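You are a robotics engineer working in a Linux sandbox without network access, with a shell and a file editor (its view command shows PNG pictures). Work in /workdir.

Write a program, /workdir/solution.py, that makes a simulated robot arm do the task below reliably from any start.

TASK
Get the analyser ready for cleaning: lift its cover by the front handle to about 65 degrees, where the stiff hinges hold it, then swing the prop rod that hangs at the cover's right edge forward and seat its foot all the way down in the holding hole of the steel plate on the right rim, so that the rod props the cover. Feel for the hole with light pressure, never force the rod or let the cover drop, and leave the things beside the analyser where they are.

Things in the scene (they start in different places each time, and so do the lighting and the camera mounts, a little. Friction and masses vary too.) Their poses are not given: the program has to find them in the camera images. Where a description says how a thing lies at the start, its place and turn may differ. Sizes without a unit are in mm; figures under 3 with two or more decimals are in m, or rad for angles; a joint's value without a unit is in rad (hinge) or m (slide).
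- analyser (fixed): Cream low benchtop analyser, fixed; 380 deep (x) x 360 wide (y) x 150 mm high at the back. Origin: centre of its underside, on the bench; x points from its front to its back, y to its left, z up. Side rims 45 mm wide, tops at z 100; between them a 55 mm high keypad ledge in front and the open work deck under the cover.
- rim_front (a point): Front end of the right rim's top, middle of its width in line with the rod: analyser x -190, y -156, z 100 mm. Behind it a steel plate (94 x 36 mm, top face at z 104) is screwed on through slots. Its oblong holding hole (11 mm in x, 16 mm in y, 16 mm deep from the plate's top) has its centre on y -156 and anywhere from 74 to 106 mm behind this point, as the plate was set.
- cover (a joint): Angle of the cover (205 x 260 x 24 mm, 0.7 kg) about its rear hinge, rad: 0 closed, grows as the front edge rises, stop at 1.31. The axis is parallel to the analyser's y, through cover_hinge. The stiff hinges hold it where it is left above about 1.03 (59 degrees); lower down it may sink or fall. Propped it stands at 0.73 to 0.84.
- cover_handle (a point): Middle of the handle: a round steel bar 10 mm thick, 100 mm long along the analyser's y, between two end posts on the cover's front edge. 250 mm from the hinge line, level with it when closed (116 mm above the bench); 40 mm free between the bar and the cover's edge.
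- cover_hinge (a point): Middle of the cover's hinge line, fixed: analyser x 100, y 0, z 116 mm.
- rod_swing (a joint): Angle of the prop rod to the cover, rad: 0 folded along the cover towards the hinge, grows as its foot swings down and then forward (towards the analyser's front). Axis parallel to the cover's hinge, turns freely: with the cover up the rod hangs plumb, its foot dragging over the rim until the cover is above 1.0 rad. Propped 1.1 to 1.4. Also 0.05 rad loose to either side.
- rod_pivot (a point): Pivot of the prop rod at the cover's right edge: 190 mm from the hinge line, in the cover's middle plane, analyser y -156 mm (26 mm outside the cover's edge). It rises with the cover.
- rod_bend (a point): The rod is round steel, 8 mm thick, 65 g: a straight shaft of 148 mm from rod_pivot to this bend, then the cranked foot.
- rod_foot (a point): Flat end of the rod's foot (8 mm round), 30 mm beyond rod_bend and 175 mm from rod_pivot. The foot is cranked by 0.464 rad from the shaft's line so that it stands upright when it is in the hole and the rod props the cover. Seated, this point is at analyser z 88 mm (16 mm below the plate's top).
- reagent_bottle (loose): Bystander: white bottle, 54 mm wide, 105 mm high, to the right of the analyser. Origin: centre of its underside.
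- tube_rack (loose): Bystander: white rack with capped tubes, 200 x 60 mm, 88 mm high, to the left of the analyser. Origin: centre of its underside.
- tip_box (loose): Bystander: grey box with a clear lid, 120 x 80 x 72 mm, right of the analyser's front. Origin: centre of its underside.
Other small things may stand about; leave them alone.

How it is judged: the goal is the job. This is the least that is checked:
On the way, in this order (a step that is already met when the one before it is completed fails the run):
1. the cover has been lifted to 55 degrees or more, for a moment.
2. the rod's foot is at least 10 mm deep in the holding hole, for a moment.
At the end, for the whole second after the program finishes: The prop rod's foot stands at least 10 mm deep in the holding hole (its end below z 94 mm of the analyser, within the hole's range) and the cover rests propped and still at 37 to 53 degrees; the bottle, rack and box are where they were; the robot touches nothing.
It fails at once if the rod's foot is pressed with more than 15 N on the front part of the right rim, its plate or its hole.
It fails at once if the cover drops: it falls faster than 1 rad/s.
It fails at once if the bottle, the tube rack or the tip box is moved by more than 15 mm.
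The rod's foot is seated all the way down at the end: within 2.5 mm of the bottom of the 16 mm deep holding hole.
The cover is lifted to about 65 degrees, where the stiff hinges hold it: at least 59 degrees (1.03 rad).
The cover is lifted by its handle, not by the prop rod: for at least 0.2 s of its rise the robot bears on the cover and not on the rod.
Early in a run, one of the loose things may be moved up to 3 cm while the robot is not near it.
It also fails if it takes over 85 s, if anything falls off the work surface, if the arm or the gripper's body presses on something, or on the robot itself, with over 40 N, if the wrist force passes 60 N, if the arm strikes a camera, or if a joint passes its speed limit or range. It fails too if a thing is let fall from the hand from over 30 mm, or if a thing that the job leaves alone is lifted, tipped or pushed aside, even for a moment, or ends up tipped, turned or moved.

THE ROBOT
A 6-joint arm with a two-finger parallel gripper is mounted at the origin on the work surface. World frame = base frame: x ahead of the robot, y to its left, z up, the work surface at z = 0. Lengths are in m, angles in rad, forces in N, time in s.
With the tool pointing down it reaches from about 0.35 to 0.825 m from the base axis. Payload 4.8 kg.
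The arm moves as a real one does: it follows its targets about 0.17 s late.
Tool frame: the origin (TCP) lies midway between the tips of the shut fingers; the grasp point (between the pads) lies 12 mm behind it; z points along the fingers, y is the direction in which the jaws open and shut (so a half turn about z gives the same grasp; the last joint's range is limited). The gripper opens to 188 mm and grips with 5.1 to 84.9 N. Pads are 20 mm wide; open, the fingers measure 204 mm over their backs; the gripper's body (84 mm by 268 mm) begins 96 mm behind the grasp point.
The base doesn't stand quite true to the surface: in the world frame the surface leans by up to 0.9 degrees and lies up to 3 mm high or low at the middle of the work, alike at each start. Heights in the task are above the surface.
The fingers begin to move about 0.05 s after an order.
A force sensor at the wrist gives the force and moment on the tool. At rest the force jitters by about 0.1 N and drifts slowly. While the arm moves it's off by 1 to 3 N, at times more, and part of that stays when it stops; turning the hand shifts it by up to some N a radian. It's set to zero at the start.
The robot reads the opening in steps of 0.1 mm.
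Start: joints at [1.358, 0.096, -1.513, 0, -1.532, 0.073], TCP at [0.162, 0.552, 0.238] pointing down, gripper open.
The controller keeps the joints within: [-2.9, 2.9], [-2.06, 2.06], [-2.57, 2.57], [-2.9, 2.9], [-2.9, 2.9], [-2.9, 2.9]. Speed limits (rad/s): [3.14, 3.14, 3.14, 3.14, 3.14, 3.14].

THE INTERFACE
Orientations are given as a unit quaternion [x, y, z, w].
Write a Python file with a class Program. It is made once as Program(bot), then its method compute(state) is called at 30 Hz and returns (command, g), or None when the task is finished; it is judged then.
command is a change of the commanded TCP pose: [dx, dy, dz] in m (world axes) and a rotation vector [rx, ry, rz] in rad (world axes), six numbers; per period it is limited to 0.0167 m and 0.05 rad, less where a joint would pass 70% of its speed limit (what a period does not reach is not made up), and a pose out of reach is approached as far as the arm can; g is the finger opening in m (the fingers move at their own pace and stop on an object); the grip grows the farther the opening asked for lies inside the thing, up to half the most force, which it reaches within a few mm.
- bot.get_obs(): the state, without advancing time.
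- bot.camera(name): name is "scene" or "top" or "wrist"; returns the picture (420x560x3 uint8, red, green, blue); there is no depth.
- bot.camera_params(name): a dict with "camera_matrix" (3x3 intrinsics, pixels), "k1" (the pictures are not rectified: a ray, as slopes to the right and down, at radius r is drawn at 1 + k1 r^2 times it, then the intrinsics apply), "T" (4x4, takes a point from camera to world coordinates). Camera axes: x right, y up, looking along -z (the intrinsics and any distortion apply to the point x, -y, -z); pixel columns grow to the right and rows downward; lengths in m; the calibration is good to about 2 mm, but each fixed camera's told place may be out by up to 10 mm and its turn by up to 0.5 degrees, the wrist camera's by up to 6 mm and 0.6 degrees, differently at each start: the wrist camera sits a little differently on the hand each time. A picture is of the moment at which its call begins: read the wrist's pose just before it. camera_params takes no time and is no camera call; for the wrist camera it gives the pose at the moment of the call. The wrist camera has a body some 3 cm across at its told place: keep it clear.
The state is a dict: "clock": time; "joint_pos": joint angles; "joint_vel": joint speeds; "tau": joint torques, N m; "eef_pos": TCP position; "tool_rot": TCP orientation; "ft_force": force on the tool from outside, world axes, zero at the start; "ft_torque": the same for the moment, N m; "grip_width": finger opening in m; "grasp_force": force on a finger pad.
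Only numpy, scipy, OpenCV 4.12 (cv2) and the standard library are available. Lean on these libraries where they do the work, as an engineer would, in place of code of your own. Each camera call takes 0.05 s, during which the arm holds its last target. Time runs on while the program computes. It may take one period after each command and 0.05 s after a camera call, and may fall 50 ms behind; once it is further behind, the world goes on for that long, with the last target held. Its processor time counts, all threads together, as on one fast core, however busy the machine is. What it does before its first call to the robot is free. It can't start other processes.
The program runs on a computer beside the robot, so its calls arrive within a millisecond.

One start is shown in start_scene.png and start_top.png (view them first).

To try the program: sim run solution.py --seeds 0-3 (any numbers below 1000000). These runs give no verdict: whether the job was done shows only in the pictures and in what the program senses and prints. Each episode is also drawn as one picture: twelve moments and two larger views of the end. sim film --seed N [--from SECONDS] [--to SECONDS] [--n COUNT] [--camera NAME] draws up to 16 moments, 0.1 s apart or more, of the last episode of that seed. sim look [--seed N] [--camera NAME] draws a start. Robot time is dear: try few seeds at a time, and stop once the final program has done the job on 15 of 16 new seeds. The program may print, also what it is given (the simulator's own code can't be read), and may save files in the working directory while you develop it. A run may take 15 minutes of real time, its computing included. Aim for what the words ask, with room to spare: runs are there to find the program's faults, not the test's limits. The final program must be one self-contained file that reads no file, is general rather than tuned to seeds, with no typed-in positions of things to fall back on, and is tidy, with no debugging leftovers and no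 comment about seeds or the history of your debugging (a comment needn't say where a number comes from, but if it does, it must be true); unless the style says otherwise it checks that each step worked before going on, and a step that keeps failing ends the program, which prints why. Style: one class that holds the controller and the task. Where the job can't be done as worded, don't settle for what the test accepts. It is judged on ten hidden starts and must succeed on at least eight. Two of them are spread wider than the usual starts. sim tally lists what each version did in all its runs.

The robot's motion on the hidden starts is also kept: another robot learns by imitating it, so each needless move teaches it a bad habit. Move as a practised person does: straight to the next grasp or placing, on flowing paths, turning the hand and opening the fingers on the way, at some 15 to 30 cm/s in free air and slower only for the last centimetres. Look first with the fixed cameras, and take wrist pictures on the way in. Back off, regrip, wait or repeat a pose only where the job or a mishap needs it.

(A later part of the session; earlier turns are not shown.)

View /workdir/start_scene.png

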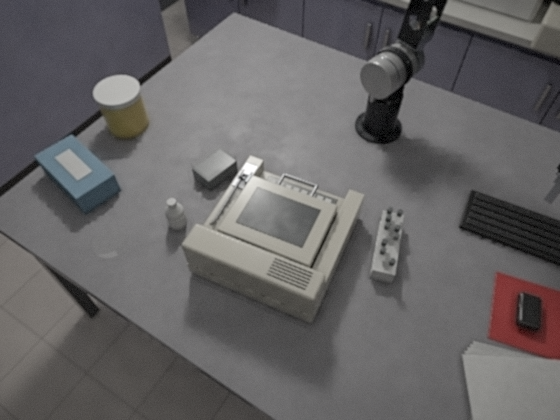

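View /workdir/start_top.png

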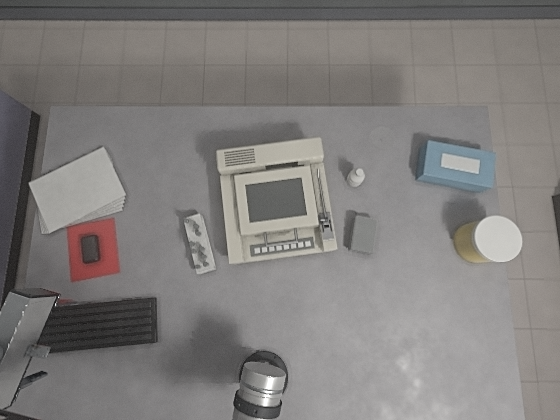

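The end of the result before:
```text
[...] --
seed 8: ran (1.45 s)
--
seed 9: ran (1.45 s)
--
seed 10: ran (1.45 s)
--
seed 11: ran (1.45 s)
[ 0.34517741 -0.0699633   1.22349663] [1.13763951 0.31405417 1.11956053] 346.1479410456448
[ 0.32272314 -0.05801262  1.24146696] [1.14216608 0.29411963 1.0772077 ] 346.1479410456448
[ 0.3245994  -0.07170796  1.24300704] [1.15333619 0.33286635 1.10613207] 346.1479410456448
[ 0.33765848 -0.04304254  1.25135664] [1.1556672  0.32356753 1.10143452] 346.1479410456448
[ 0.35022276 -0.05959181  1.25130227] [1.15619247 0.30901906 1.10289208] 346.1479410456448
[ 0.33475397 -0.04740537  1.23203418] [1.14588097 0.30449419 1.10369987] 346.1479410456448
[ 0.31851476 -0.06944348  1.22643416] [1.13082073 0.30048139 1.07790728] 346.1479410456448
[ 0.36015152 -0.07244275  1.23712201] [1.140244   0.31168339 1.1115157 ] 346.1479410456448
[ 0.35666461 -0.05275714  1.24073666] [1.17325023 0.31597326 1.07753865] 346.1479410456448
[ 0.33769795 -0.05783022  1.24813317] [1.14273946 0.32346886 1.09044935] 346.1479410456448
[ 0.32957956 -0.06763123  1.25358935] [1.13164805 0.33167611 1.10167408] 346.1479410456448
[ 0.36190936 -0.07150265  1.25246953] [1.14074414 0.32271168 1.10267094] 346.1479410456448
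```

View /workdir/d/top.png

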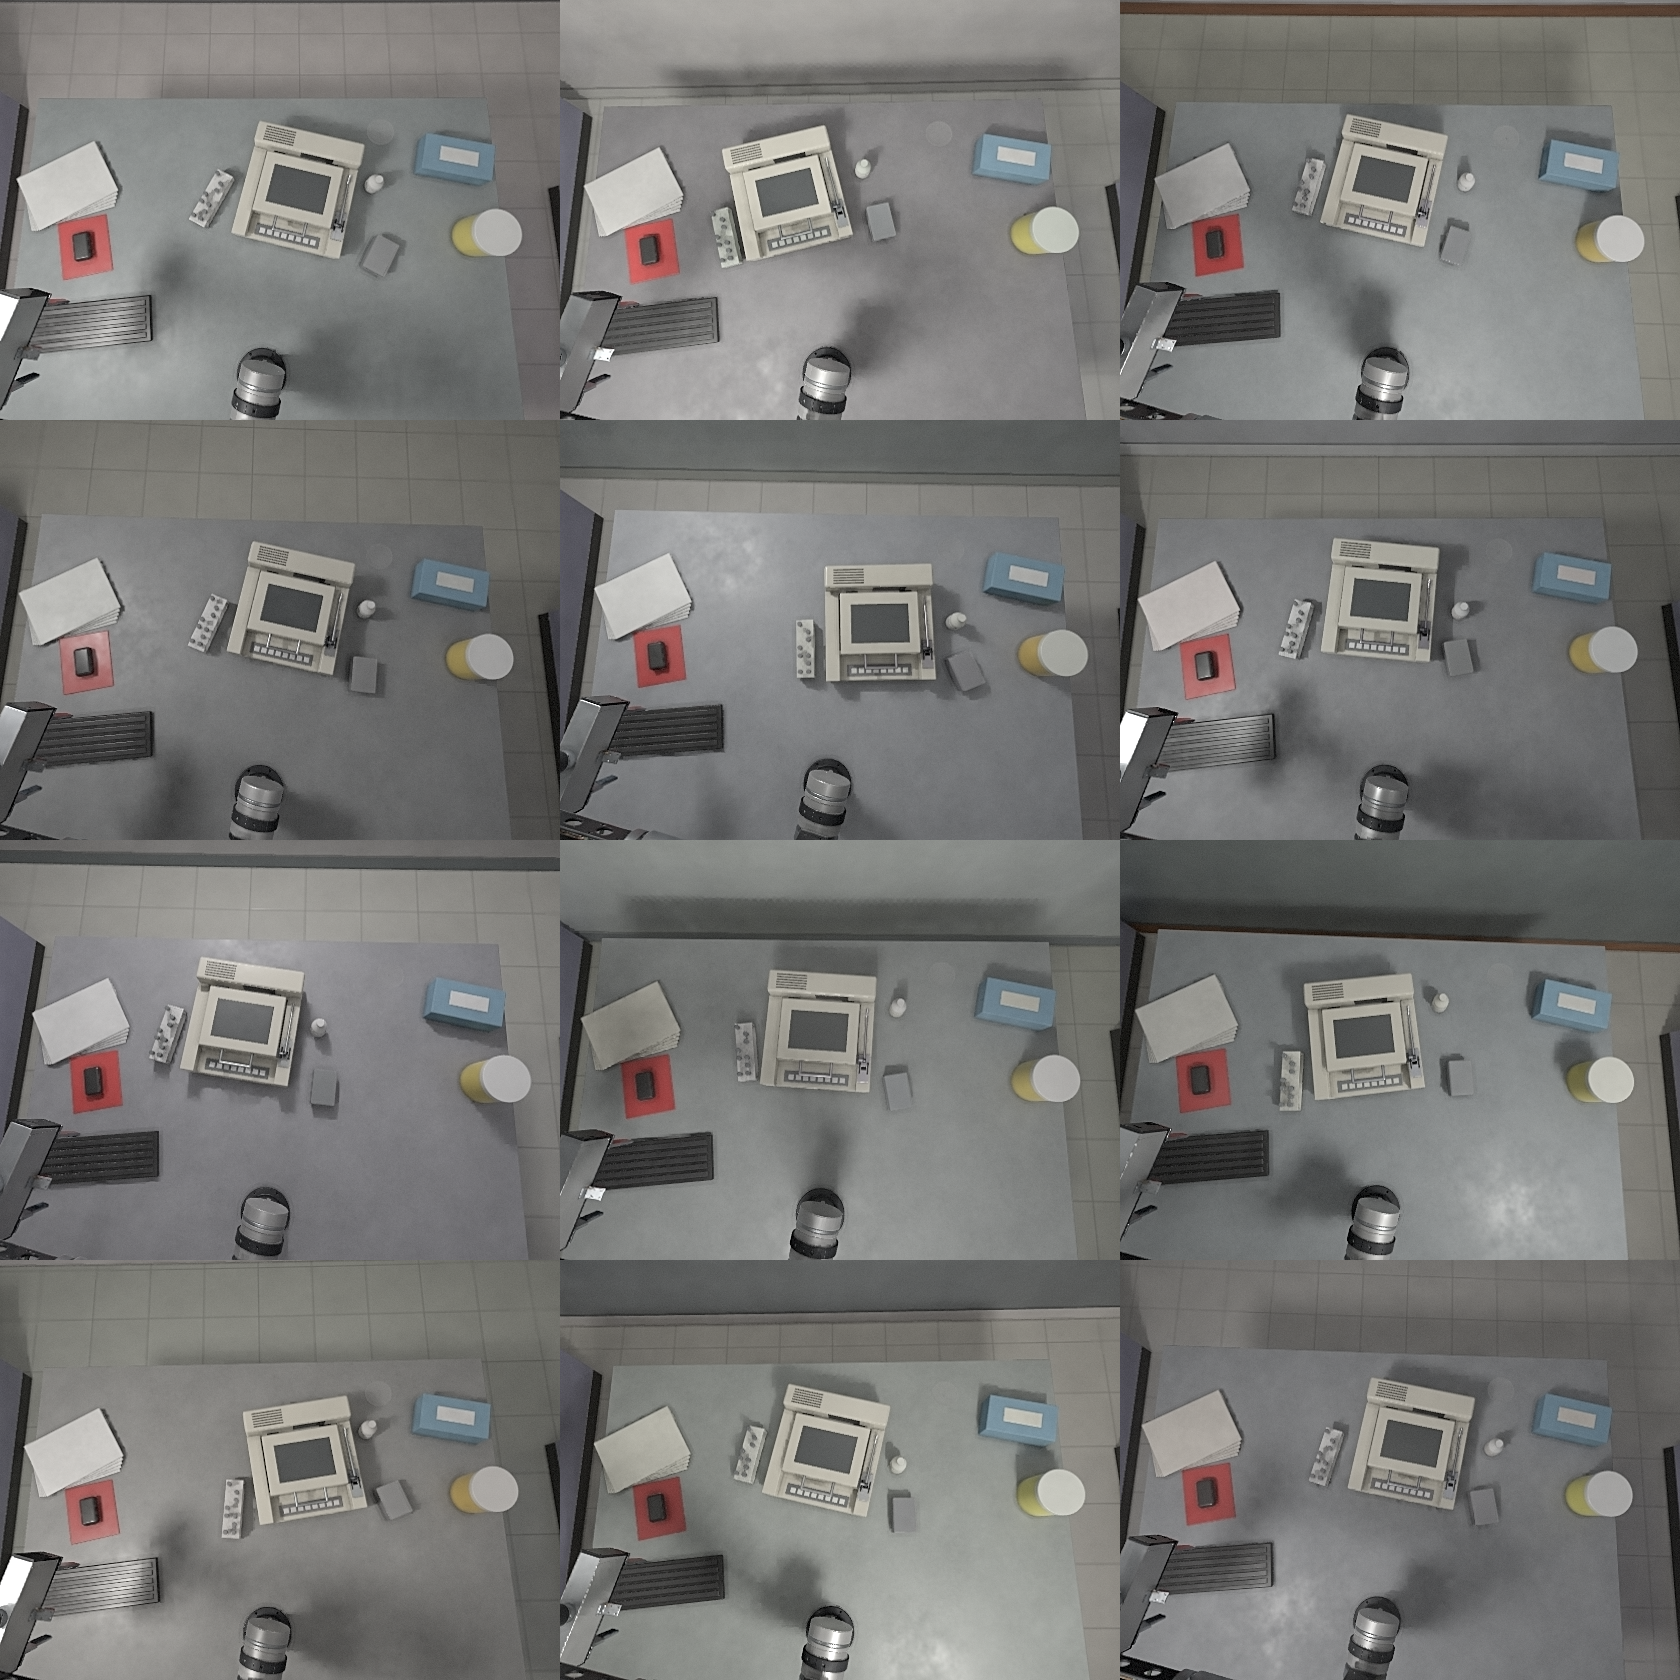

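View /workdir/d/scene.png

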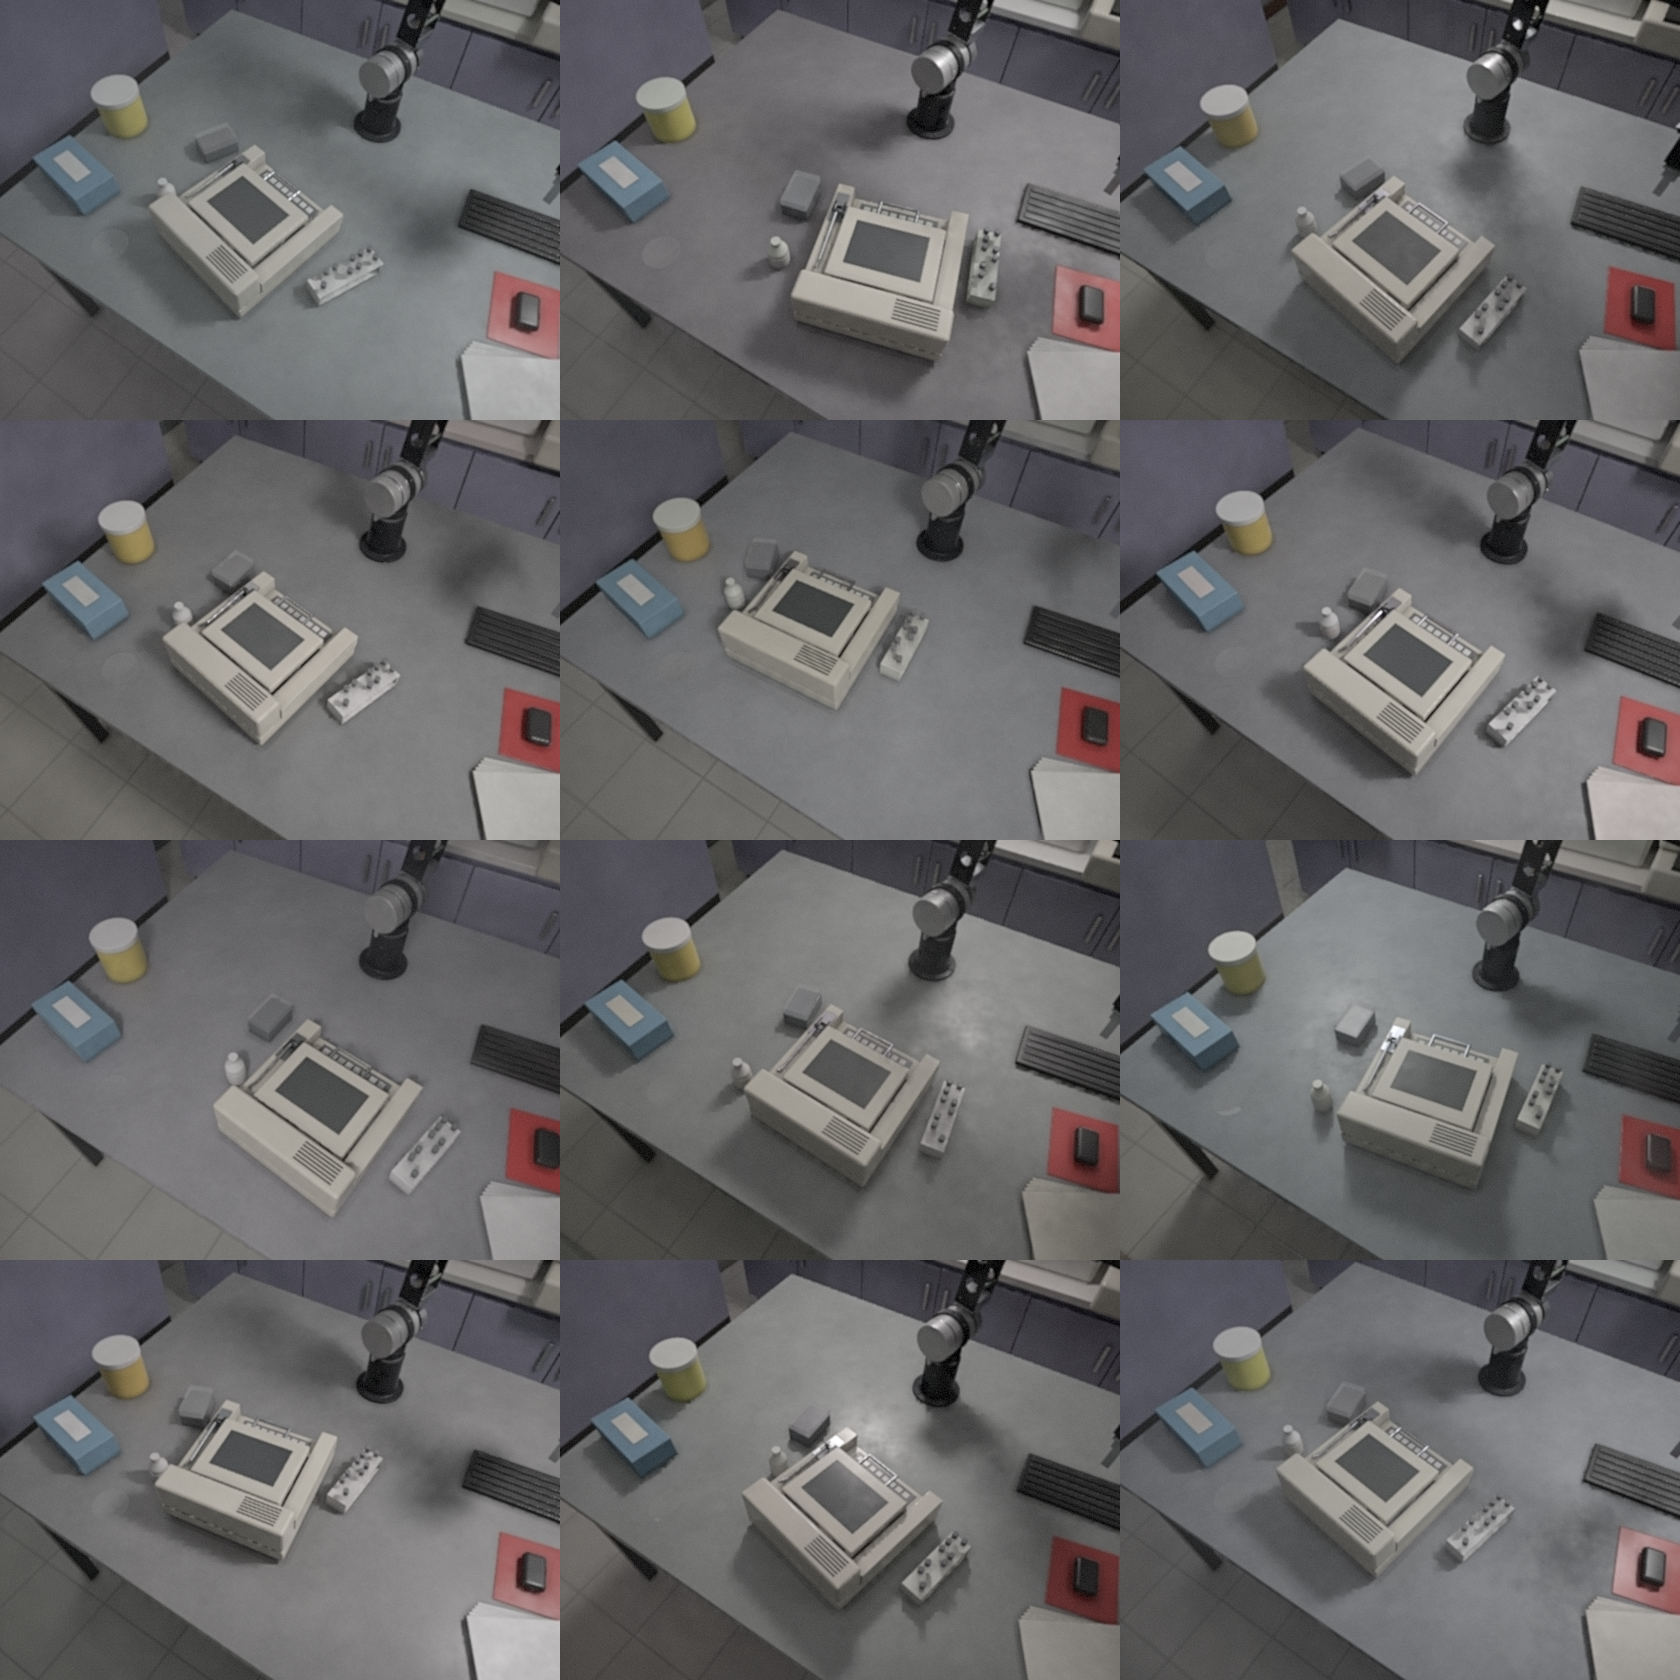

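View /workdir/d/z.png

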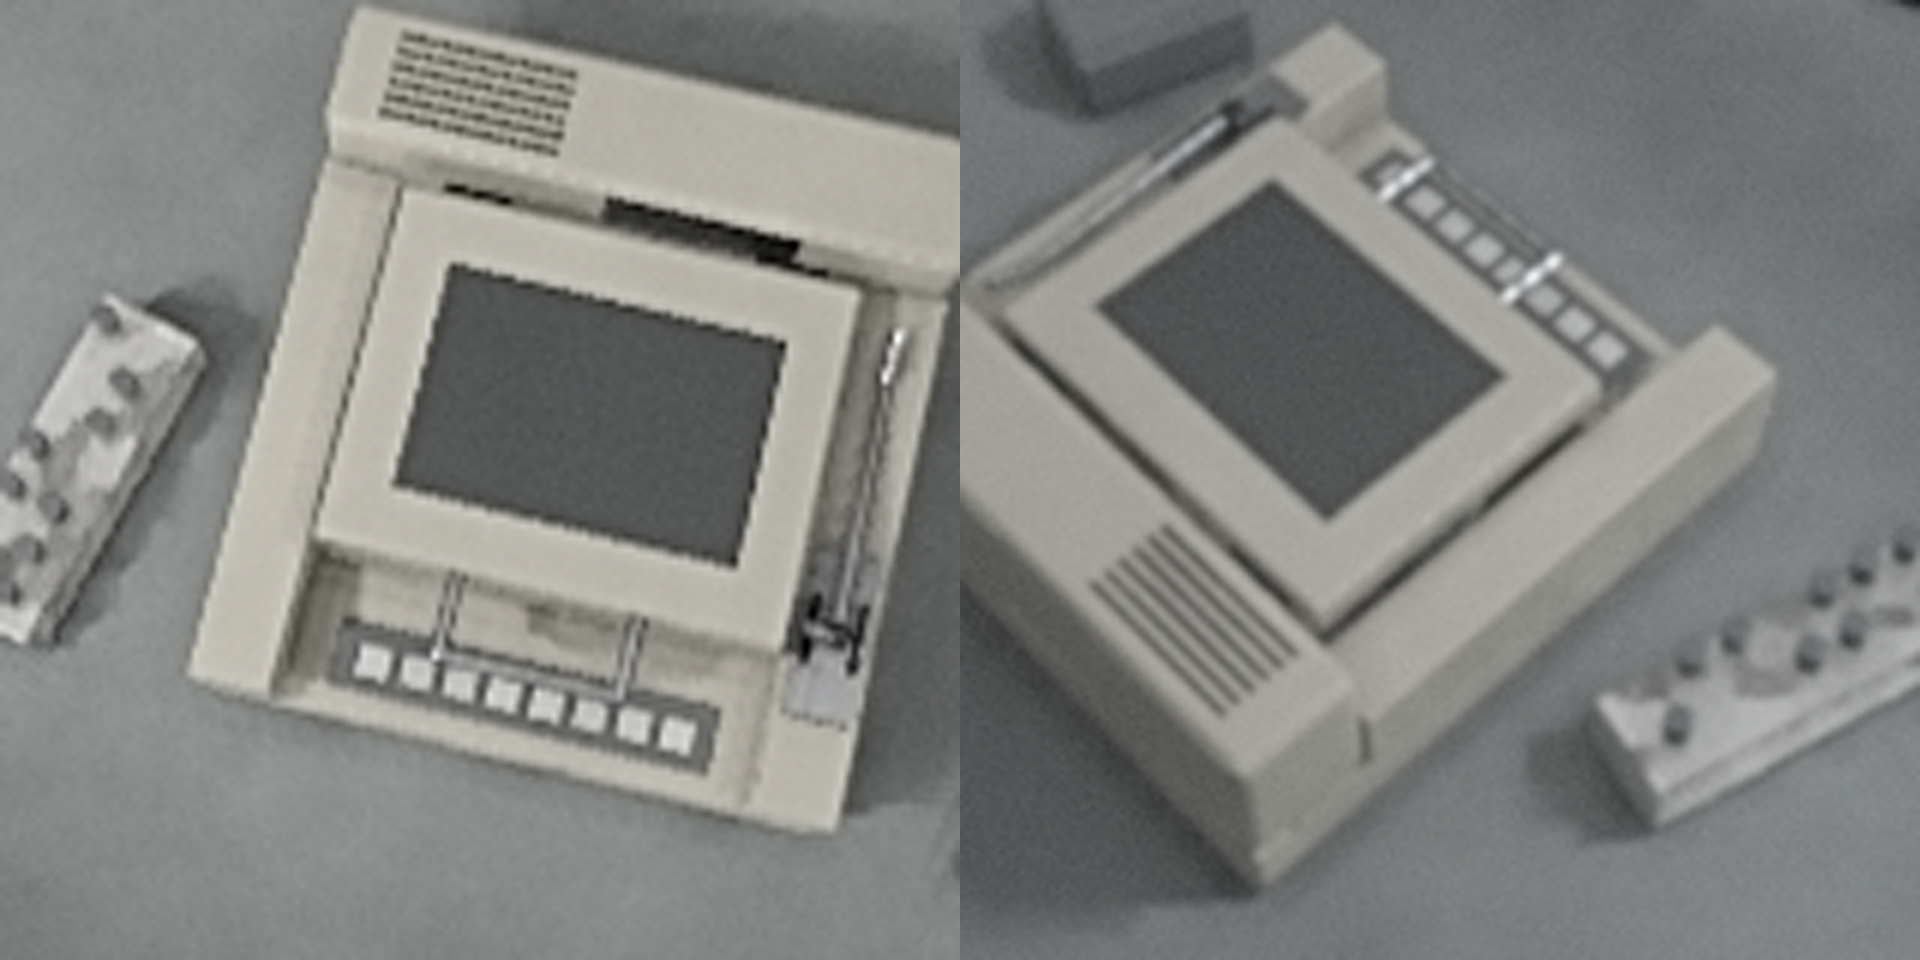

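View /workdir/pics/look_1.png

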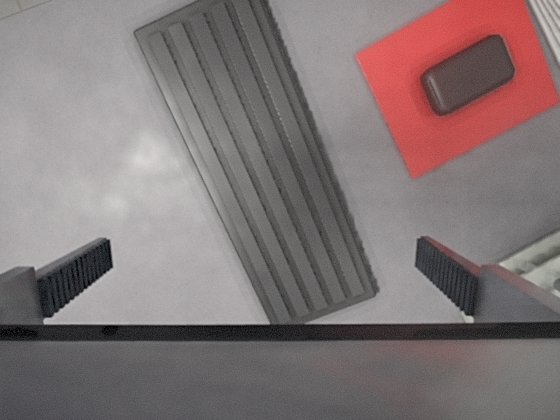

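```bash
cd /workdir; cat > lib.py <<'E'
import numpy as np, cv2, pickle
from scipy.spatial.transform import Rotation as R
def proj(P,c,T=None):
    T=c['T'] if T is None else T
    q=(P-T[:3,3])@T[:3,:3]
    s=np.stack([q[...,0],-q[...,1]],-1)/-q[...,2:]
    s=s*(1+c['k1']*(s*s).sum(-1,keepdims=True))
    K=c['camera_matrix']; return s*K[0,0]+K[:2,2]
def back(uv,c,z):
    s=cv2.undistortPoints(np.array(uv,float).reshape(-1,1,2),c['camera_matrix'],np.array([c['k1'],0,0,0])).reshape(-1,2)
    d=np.c_[s[:,0],-s[:,1],-np.ones(len(s))]@c['T'][:3,:3].T; o=c['T'][:3,3]
    return o+d*((z-o[2])/d[:,2:])
def window(img,c):
    g=cv2.GaussianBlur(cv2.cvtColor(img,cv2.COLOR_RGB2GRAY),(0,0),0.8); out=[]
    for t in range(60,220,8):
        cs,_=cv2.findContours((g>t).astype(np.uint8),cv2.RETR_LIST,cv2.CHAIN_APPROX_SIMPLE)
        for k in cs:
            if not 1000<cv2.contourArea(k,True)<8000: continue
            P=back(k,c,.128)[:,:2].astype(np.float32)
            (x,y),(a,b),an=cv2.minAreaRect(P)
            if a>b: a,b,an=b,a,an+90
            an=(an+90)%180-90
            if cv2.contourArea(P)>.88*a*b and .11<a<.15 and .16<b<.21: out.append((x,y,a,b,an))
    return np.median(out,0),len(out)
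E
python3 -c "
from lib import *
np.set_printoptions(precision=4,suppress=True)
for i in range(12):
    d=pickle.load(open(f'd/s{i}.pkl','rb'))
    print(i,*window(*d['top']),*window(*d['scene']))
    o=d['obs'];T=d['wrist'][1]['T'];r=R.from_quat(o['tool_rot'])
    print('    ',r.inv().apply(T[:3,3]-o['eef_pos']),(r.inv()*R.from_matrix(T[:3,:3])).as_matrix()[:,2],d['wrist'][1]['camera_matrix'][0],d['wrist'][1]['k1'])
cv2.imwrite('d/z.png',np.vstack([np.hstack([pickle.load(open(f'd/s{r*3+c}.pkl','rb'))['wrist'][0] for c in range(3)]) for r in range(2)])[...,::-1])
"
```

View /workdir/d/z.png

```text
0 [  0.6012  -0.123    0.1346   0.1956 -14.3481] 12 [  0.584   -0.1238   0.1338   0.1921 -13.8181] 10
     [ 0.068   0.006  -0.2017] [ 0.2152 -0.0003 -0.9766] [340.9      0.     278.2267] -0.016638061682169143
1 [ 0.5872  0.1326  0.134   0.1949 12.6797] 13 [ 0.603   0.1219  0.1331  0.1913 13.2785] 10
     [ 0.068   0.006  -0.2018] [ 0.2151 -0.0003 -0.9766] [340.9      0.     278.2267] -0.016638061682169143
2 [  0.6323   0.0118   0.1348   0.1944 -12.4862] 11 [  0.6329   0.0113   0.1348   0.1942 -11.6422] 8
     [ 0.068   0.006  -0.2018] [ 0.2152 -0.0003 -0.9766] [340.9      0.     278.2267] -0.016638061682169143
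3 [  0.6125  -0.0974   0.136    0.1962 -11.8847] 11 [  0.6055  -0.0846   0.1323   0.1892 -11.4345] 9
     [ 0.068   0.006  -0.2017] [ 0.2151 -0.0003 -0.9766] [340.9      0.     278.2267] -0.016638061682169143
4 [ 0.5376 -0.1705  0.1363  0.1959  1.2732] 11 [ 0.5421 -0.161   0.133   0.1912  2.6646] 10
     [ 0.068   0.006  -0.2018] [ 0.2152 -0.0003 -0.9766] [340.9      0.     278.2267] -0.016638061682169143
5 [ 0.622   0.0031  0.1345  0.195  -6.6413] 12 [ 0.625  -0.0009  0.1335  0.1925 -5.7837] 11
     [ 0.068   0.006  -0.2017] [ 0.2152 -0.0003 -0.9766] [340.9      0.     278.2267] -0.016638061682169143
6 [ 0.6179  0.0878  0.1374  0.1966 -7.6804] 9 [ 0.6128  0.0947  0.1341  0.1925 -7.871 ] 10
     [ 0.068   0.006  -0.2018] [ 0.2151 -0.0002 -0.9766] [340.9      0.     278.2267] -0.016638061682169143
7 [ 0.5955  0.007   0.1352  0.1955 -3.3797] 9 [ 0.6062  0.0097  0.1333  0.1922 -3.0377] 7
     [ 0.068   0.006  -0.2017] [ 0.2151 -0.0003 -0.9766] [340.9      0.     278.2267] -0.016638061682169143
8 [0.5727 0.0492 0.1358 0.1959 7.9584] 11 [0.583  0.0528 0.1357 0.1926 8.2038] 5
     [ 0.0681  0.006  -0.2018] [ 0.2151 -0.0003 -0.9766] [340.9      0.     278.2267] -0.016638061682169143
9 [ 0.5734 -0.1355  0.1349  0.1945  7.6492] 12 [ 0.5631 -0.13    0.1326  0.1903  8.4365] 11
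     [ 0.068   0.006  -0.2017] [ 0.2152 -0.0003 -0.9766] [340.9      0.     278.2267] -0.016638061682169143
10 [  0.5907   0.0064   0.1357   0.1958 -13.3926] 11 [  0.5985   0.       0.1363   0.1959 -13.1565] 5
     [ 0.068   0.006  -0.2018] [ 0.2151 -0.0002 -0.9766] [340.9      0.     278.2267] -0.016638061682169143
11 [  0.5986  -0.1009   0.1345   0.1949 -10.4984] 10 [  0.6042  -0.0908   0.1325   0.191  -10.0388] 9
     [ 0.068   0.006  -0.2018] [ 0.2151 -0.0003 -0.9766] [340.9      0.     278.2267] -0.016638061682169143
```

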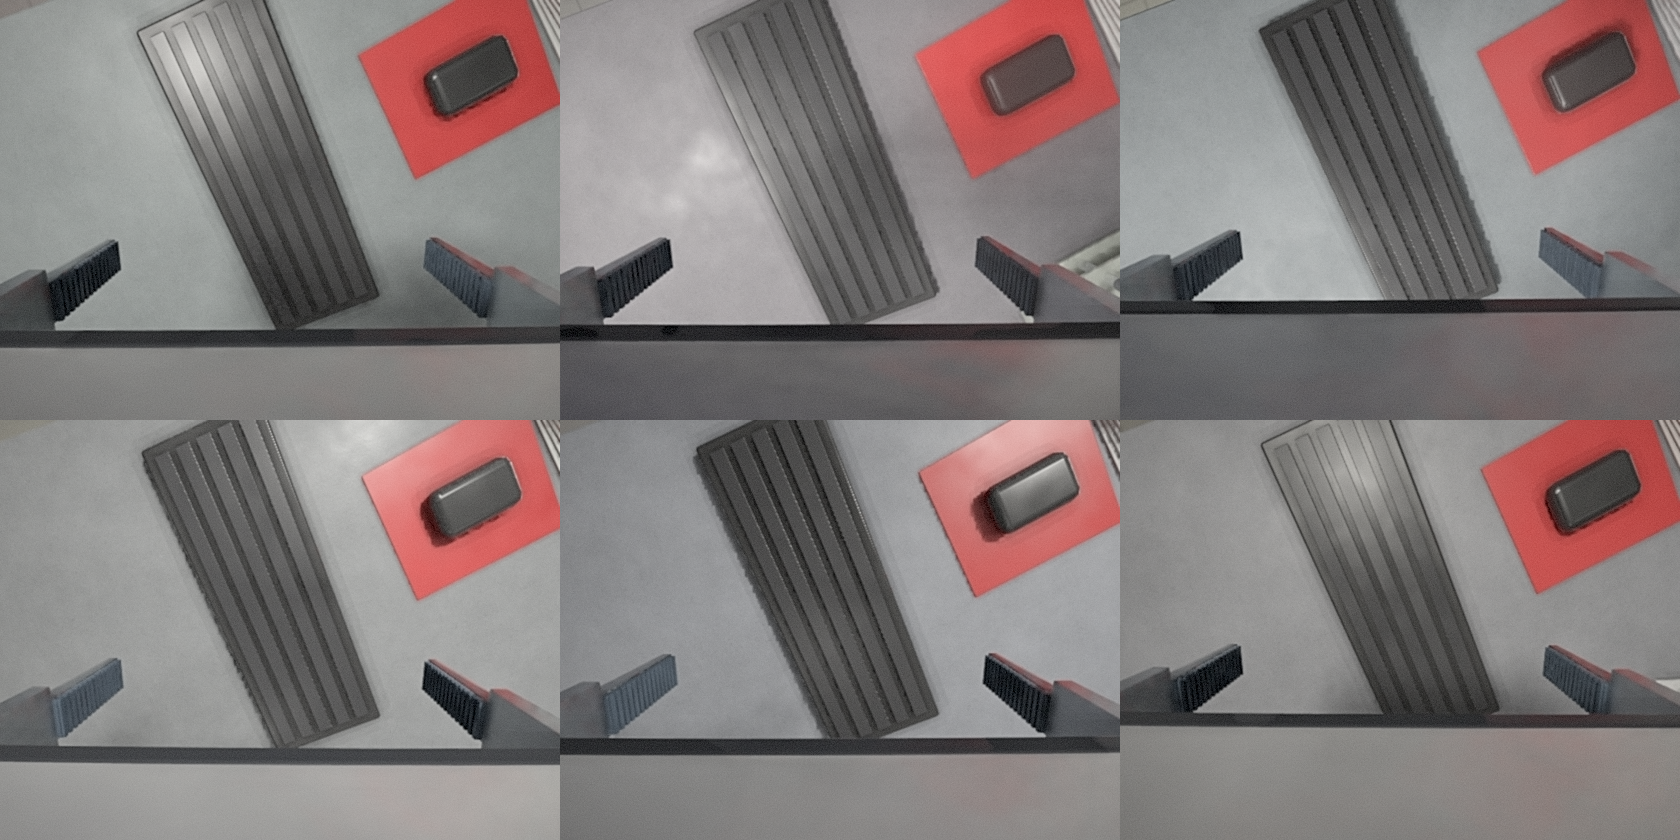

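```bash
cd /workdir; cat lib.py > ex.py; cat >> ex.py <<'E'
import time
class Program:
    def __init__(s,bot):
        s.bot=bot; s.o=bot.get_obs(); s.p=s.o['eef_pos'].copy(); s.r=R.from_quat(s.o['tool_rot']); s.g=.188
        s.pics=[]; s.log=[]; s.gen=s.run()
    def snap(s,n='wrist'):
        o=s.bot.get_obs(); c=s.bot.camera_params(n); s.pics.append((n,o,c,s.bot.camera(n))); return s.pics[-1][3],c
    def move(s,p,r,T,every=0):
        p0,r0=s.p,s.r; w=(r*r0.inv()).as_rotvec(); n=int(T*30)
        for i in range(1,n+1):
            u=i/n; u=u*u*(3-2*u)
            yield p0+u*(p-p0),R.from_rotvec(u*w)*r0
            if every and i%every==0: s.snap()
        for i in range(25): yield p,r
        s.snap()
    def run(s):
        w=(window(*s.snap('top'))[0]+window(*s.snap('scene'))[0])/2; s.snap()
        A=R.from_euler('z',w[4],degrees=True); o=np.array([w[0],w[1],0]); W=lambda *p:o+A.apply(p)
        D=R.from_matrix([[0,-1,0],[-1,0,0],[0,0,-1]])
        s.g=.04
        yield from s.move(W(-.05,.2,.3),A*R.from_euler('z',1.)*D,2.5,15)
        yield from s.move(W(-.08,0,.27),A*D,2,15)
        yield from s.move(W(-.147,0,.15),A*D,1.5,15)
        yield from s.move(W(-.1,-.156,.2),A*D,1.5)
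        yield from s.move(W(.02,-.156,.2),A*R.from_euler('x',.785)*D,2)
        yield from s.move(W(-.07,-.156,.19),A*R.from_euler('y',.46)*R.from_euler('x',.785)*D,2)
        pickle.dump((s.pics,s.log),open('/workdir/d/ex.pkl','wb'))
    def compute(s,st):
        s.o=st; s.log.append((st,s.p,s.r.as_quat()))
        try: p,r=next(s.gen)
        except StopIteration: return None
        c=np.r_[p-s.p,(r*s.r.inv()).as_rotvec()]; s.p,s.r=p,r
        return c,s.g
E
sim run ex.py --seeds 0-0; python3 -c "
from lib import *
np.set_printoptions(precision=2,suppress=True,linewidth=200)
P,L=pickle.load(open('d/ex.pkl','rb'))
for st,p,q in L[::8]: print('%.2f'%st['clock'],(st['eef_pos']-p)*1e3,(R.from_quat(st['tool_rot'])*R.from_quat(q).inv()).as_rotvec()*1e3,st['joint_pos'],st['ft_force'],st['ft_torque'],st['grip_width'])
I=[p[3] for p in P][-12:]
cv2.imwrite('d/z.png',np.vstack([np.hstack(I[r*3:r*3+3]) for r in range(4)])[...,::-1])
"; ls pics; python3 -c "import matplotlib"
```

View /workdir/d/z.png

```text
seed 0: ran (18.85 s)
  peaks (forces smoothed over 0.04 s; joint_speed as a share of its limit): {'wrist_N': 4.82, 'joint_speed': 0.24}
seed 0 drawn, picture: /workdir/pics/film_13_0.png
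1 run
0.00 [0. 0. 0.] [0. 0. 0.] [ 1.36  0.1  -1.51  0.   -1.53  0.07] [0. 0. 0.] [-0. -0.  0.] 0.188136
0.42 [-12.71  14.05   1.36] [ 5.18 -1.93 55.76] [ 1.36  0.09 -1.51  0.   -1.53  0.08] [-0.49  0.77  0.69] [ 0.07 -0.02  0.  ] 0.14612
0.73 [-16.52  18.37  -0.92] [-2.37 -2.89 86.88] [ 1.29  0.03 -1.57  0.   -1.54  0.16] [-0.69 -1.05 -0.36] [-0.02 -0.04 -0.01] 0.069576
1.00 [-31.86  35.87  -3.5 ] [ -2.58  -2.66 164.2 ] [ 1.19 -0.02 -1.62  0.   -1.55  0.25] [ 1.    0.38 -0.99] [-0.01 -0.07  0.01] 0.040248
1.32 [-26.52  31.18  -2.67] [ -2.89  -1.41 145.4 ] [ 1.01 -0.09 -1.66  0.   -1.57  0.4 ] [-1.34 -0.52 -0.43] [-0.04 -0.02 -0.  ] 0.04004
1.58 [-39.65  44.03  -5.84] [ -4.77   0.83 205.65] [ 0.84 -0.12 -1.67 -0.   -1.59  0.51] [0.04 1.27 0.82] [ 0.04 -0.02 -0.01] 0.04004
1.90 [-29.91  28.56  -3.5 ] [ -8.98  -1.45 152.92] [ 0.61 -0.09 -1.63 -0.01 -1.61  0.65] [ 3.55 -4.93  0.01] [-0.44 -0.25 -0.03] 0.04004
2.17 [-35.03  34.81  -3.61] [ -3.18   3.3  167.23] [ 0.46 -0.03 -1.55 -0.   -1.62  0.77] [ 0.01 -1.16 -0.79] [-0.08 -0.04 -0.01] 0.04004
2.48 [-21.88  17.96  -1.75] [-2.55  3.78 96.53] [ 0.31  0.06 -1.44 -0.   -1.64  0.9 ] [-1.03  0.6  -1.01] [ 0.17  0.07 -0.03] 0.04004
2.75 [-12.53   9.47  -0.33] [-2.14  3.29 55.28] [ 0.23  0.13 -1.36 -0.   -1.65  0.99] [ 1.37 -0.13 -1.09] [-0.05 -0.04 -0.02] 0.04004
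3.07 [ 0.41 -2.79  0.44] [-1.87  5.5   0.73] [ 0.2   0.17 -1.32 -0.   -1.66  1.02] [ 0.76 -0.77 -0.25] [-0.04 -0.03 -0.01] 0.04004
3.33 [ 1.09 -2.3   0.38] [-1.07  5.92 -0.17] [ 0.2   0.17 -1.32  0.   -1.66  1.02] [ 0.6  -1.11 -0.32] [-0.05 -0.02 -0.01] 0.04004
3.60 [ 1.16 -2.2   0.33] [-0.86  6.05 -0.17] [ 0.2   0.17 -1.32  0.   -1.66  1.02] [ 0.37 -1.03 -0.28] [-0.04 -0.02 -0.02] 0.04004
3.92 [2.17 0.2  0.72] [-0.74  6.03 12.55] [ 0.2   0.17 -1.32  0.   -1.66  1.02] [ 0.45 -1.05 -0.37] [-0.06 -0.04 -0.01] 0.04004
4.18 [ 5.67 15.63  1.31] [ 0.29  9.49 70.58] [ 0.2   0.16 -1.33  0.   -1.66  1.05] [ 0.38  1.53 -0.28] [ 0.26 -0.01 -0.01] 0.04004
4.50 [ 8.2  16.79  2.87] [ 1.07  6.93 93.36] [ 0.16  0.13 -1.38  0.   -1.65  1.14] [ 0.44 -0.56 -0.54] [-0.   -0.03  0.  ] 0.04004
4.77 [10.43 20.96  4.  ] [  1.45   6.33 119.66] [ 0.11  0.09 -1.43  0.   -1.63  1.25] [-0.79 -2.54  0.22] [-0.06 -0.01 -0.02] 0.04004
5.08 [10.11 18.47  4.03] [  1.86   5.55 112.59] [ 0.04  0.04 -1.48  0.   -1.62  1.39] [ 0.35 -1.16 -1.17] [-0.03 -0.02 -0.  ] 0.04004
5.35 [ 9.53 18.24  3.92] [  2.7    5.05 107.65] [-0.02  0.01 -1.52  0.   -1.61  1.51] [ 0.04 -1.5   0.75] [-0.09  0.01 -0.01] 0.04004
5.67 [ 6.36 10.01  2.63] [ 4.11  4.41 67.93] [-0.08 -0.01 -1.56  0.   -1.6   1.62] [ 0.74 -1.17  0.6 ] [-0.06 -0.01 -0.02] 0.04004
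5.93 [2.9  2.34 1.13] [ 4.41  4.01 24.19] [-0.12 -0.02 -1.57  0.   -1.59  1.68] [ 0.37 -1.52  0.38] [-0.1   0.03 -0.02] 0.04004
6.25 [ 1.2  -1.56  0.36] [4.73 3.84 1.52] [-0.13 -0.02 -1.58  0.   -1.59  1.69] [-0.29 -1.15 -0.29] [-0.06  0.   -0.02] 0.04004
6.52 [ 1.16 -1.59  0.33] [4.73 3.85 1.08] [-0.13 -0.03 -1.58  0.   -1.59  1.69] [-0.21 -1.15 -0.33] [-0.07  0.01  0.  ] 0.04004
6.78 [ 1.14 -1.64  0.32] [4.74 3.88 0.98] [-0.13 -0.03 -1.58  0.   -1.59  1.69] [-0.24 -1.   -0.26] [-0.05  0.02 -0.01] 0.04004
7.10 [ 4.66 -2.63  6.56] [4.64 3.24 0.92] [-0.13 -0.03 -1.58  0.   -1.59  1.69] [-0.02 -0.93  0.51] [-0.07 -0.01  0.  ] 0.04004
7.37 [ 8.99 -4.77 15.13] [ 4.68  3.69 -1.15] [-0.13 -0.05 -1.63  0.   -1.56  1.69] [ 0.21 -1.26  0.44] [-0.07 -0.01 -0.01] 0.04004
7.68 [11.26 -5.12 18.95] [ 4.61  3.02 -0.92] [-0.12 -0.09 -1.72  0.   -1.51  1.7 ] [-1.1  -1.36  0.33] [-0.07 -0.01 -0.01] 0.04004
8.00 [ 7.83 -4.03 13.11] [ 4.75  3.92 -0.43] [-0.12 -0.13 -1.83  0.   -1.45  1.7 ] [-1.25 -1.56 -0.86] [-0.05  0.03 -0.01] 0.04004
8.27 [ 7.31 -3.56 12.51] [4.69 4.66 0.45] [-0.11 -0.16 -1.89  0.   -1.41  1.7 ] [-0.14 -1.38 -0.33] [-0.07  0.03 -0.01] 0.04004
8.58 [ 1.76 -1.9   1.74] [4.64 4.23 0.97] [-0.11 -0.17 -1.94  0.   -1.38  1.71] [-0.36 -1.18 -0.63] [-0.07  0.03 -0.02] 0.04004
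8.85 [ 1.26 -1.75  0.5 ] [4.55 3.65 0.94] [-0.11 -0.17 -1.94  0.   -1.38  1.71] [-0.31 -1.31 -0.18] [-0.08  0.01 -0.01] 0.04004
9.12 [ 1.16 -1.73  0.37] [4.56 3.83 0.99] [-0.11 -0.17 -1.94  0.   -1.38  1.71] [-0.36 -1.5  -0.09] [-0.08  0.03 -0.  ] 0.04004
9.43 [ 1.14 -1.48  0.27] [4.59 3.84 0.97] [-0.11 -0.17 -1.94  0.   -1.38  1.71] [-0.27 -1.48 -0.01] [-0.07  0.02 -0.01] 0.04004
9.70 [ 0.27 14.43 -4.75] [6.13 3.41 9.03] [-0.11 -0.17 -1.94  0.01 -1.38  1.7 ] [ 0.27  2.49 -1.33] [ 0.3  -0.04 -0.01] 0.04004
9.97 [ 0.07 22.22 -6.35] [5.76 2.72 3.57] [-0.17 -0.16 -1.91  0.01 -1.39  1.64] [-1.8  -0.63 -1.03] [-0.06  0.02 -0.01] 0.04004
10.23 [ 0.15 25.   -7.72] [6.14 3.23 0.65] [-0.25 -0.13 -1.86  0.01 -1.41  1.56] [-1.64 -0.29  0.02] [-0.07 -0.   -0.01] 0.04004
10.50 [ 0.32 22.2  -6.94] [6.51 3.09 0.12] [-0.33 -0.08 -1.8   0.01 -1.44  1.48] [-0.12 -1.91  0.86] [-0.08  0.02 -0.01] 0.04004
10.77 [ 0.67 12.12 -3.97] [4.9  3.51 0.41] [-0.39 -0.05 -1.74  0.   -1.45  1.42] [-1.14 -2.18  0.49] [-0.09  0.02 -0.01] 0.04004
11.03 [ 0.3  -3.48 -0.22] [ 3.68  1.57 -5.72] [-0.43 -0.03 -1.71  0.   -1.46  1.39] [-0.14 -2.21 -0.11] [-0.1   0.02 -0.01] 0.04004
11.30 [ 0.86 -2.58  0.32] [ 3.82  3.59 -0.35] [-0.43 -0.02 -1.71  0.   -1.46  1.39] [-0.6  -1.52 -0.26] [-0.08  0.03 -0.02] 0.04004
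11.57 [ 0.75 -2.55  0.37] [ 3.99  3.99 -0.3 ] [-0.43 -0.02 -1.71  0.   -1.46  1.39] [-0.6  -1.36 -0.33] [-0.08  0.02 -0.02] 0.04004
11.88 [ 0.08 -1.98  0.34] [-1.47  5.48  0.5 ] [-0.42 -0.02 -1.71  0.   -1.46  1.39] [-0.5  -1.46 -0.4 ] [-0.07  0.01 -0.01] 0.04004
12.15 [-3.4   3.35  0.43] [-36.89  14.35   9.06] [-0.43 -0.01 -1.69  0.03 -1.47  1.37] [ 0.08 -1.65 -0.25] [-0.11  0.06 -0.01] 0.04004
12.42 [-9.05  2.41  0.2 ] [-67.18  22.39   4.84] [-0.49  0.05 -1.63  0.11 -1.5   1.31] [-1.53 -0.14 -0.2 ] [-0.2   0.08 -0.02] 0.04004
12.68 [-11.78   2.76   0.01] [-84.72  27.03   4.63] [-0.56  0.14 -1.53  0.23 -1.55  1.24] [-0.9  -1.89 -0.35] [-0.37  0.1  -0.02] 0.04004
12.95 [-13.8    0.75  -0.8 ] [-94.73  31.94   5.9 ] [-0.63  0.26 -1.42  0.36 -1.62  1.17] [-1.57 -3.82  0.07] [-0.74  0.26  0.02] 0.04004
13.22 [-12.5    0.04  -1.43] [-85.03  29.31   5.27] [-0.69  0.38 -1.3   0.48 -1.7   1.12] [-0.5  -1.63  0.05] [-0.74  0.16 -0.01] 0.04004
13.48 [-9.11 -0.95 -2.07] [-62.37  23.46   5.41] [-0.74  0.49 -1.2   0.59 -1.77  1.1 ] [-1.11 -0.76 -0.5 ] [-0.86  0.21 -0.  ] 0.04004
13.75 [-3.06 -1.56 -1.39] [-23.09  11.61   4.91] [-0.76  0.57 -1.14  0.66 -1.82  1.09] [ 0.   -1.01 -0.55] [-0.95  0.21 -0.03] 0.04004
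14.02 [ 0.76 -1.87  0.1 ] [1.55 2.97 4.51] [-0.77  0.59 -1.12  0.68 -1.83  1.09] [-0.63 -0.91 -0.33] [-0.94  0.24 -0.02] 0.04004
14.28 [ 1.11 -1.71  0.41] [3.62 1.89 4.37] [-0.77  0.59 -1.12  0.69 -1.83  1.09] [-0.58 -0.84 -0.5 ] [-0.96  0.25  0.02] 0.04004
14.55 [ 1.11 -1.72  0.33] [4.   1.9  4.18] [-0.77  0.59 -1.12  0.69 -1.83  1.09] [-0.58 -0.91 -0.46] [-0.96  0.25 -0.  ] 0.04004
14.87 [ 3.19 -2.1   0.61] [ 1.96 -9.58  4.72] [-0.77  0.59 -1.12  0.69 -1.83  1.09] [-0.76 -0.99 -1.  ] [-0.96  0.27  0.  ] 0.04004
15.13 [ 7.59 -3.37  1.48] [ -2.   -31.68   2.84] [-0.77  0.59 -1.11  0.68 -1.85  1.11] [-1.27 -0.83 -0.59] [-0.98  0.23 -0.01] 0.04004
15.40 [ 9.74 -5.07  1.43] [ -6.49 -45.12   1.39] [-0.76  0.6  -1.1   0.66 -1.89  1.15] [-0.16 -1.38 -0.13] [-0.99  0.16 -0.01] 0.04004
15.67 [11.5  -4.52  1.47] [ -8.19 -51.89   2.77] [-0.76  0.62 -1.09  0.64 -1.94  1.21] [ 0.93 -1.06 -1.04] [-1.    0.09 -0.  ] 0.04004
15.93 [11.48 -4.23  1.41] [ -7.87 -51.13   2.87] [-0.75  0.63 -1.09  0.62 -1.99  1.26] [-0.14 -0.86 -1.1 ] [-1.01  0.01  0.  ] 0.04004
16.20 [ 9.81 -3.82  1.19] [ -5.58 -42.62   2.5 ] [-0.75  0.65 -1.08  0.6  -2.03  1.31] [-0.38 -1.61 -1.15] [-1.04 -0.06  0.01] 0.04004
16.47 [ 6.62 -3.06  0.86] [ -1.44 -26.42   2.17] [-0.75  0.66 -1.08  0.58 -2.07  1.35] [-0.62 -1.09 -0.35] [-1.06 -0.14 -0.01] 0.04004
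16.73 [ 2.28 -2.04  0.49] [ 4.02 -4.23  2.09] [-0.75  0.67 -1.08  0.57 -2.09  1.37] [-0.57 -0.55 -0.57] [-1.06 -0.13  0.02] 0.04004
17.00 [ 1.27 -1.8   0.45] [5.24 1.01 2.09] [-0.75  0.67 -1.08  0.57 -2.09  1.37] [-0.34 -1.21 -0.63] [-1.08 -0.15  0.01] 0.04004
17.27 [ 1.22 -1.79  0.44] [5.32 1.25 2.1 ] [-0.75  0.67 -1.08  0.57 -2.09  1.37] [-0.34 -1.09 -0.68] [-1.07 -0.15 -0.  ] 0.04004
film_13_0.png
look_1.png
Traceback (most recent call last):
  File "<string>", line 1, in <module>
    import matplotlib
ModuleNotFoundError: No module named 'matplotlib'
```

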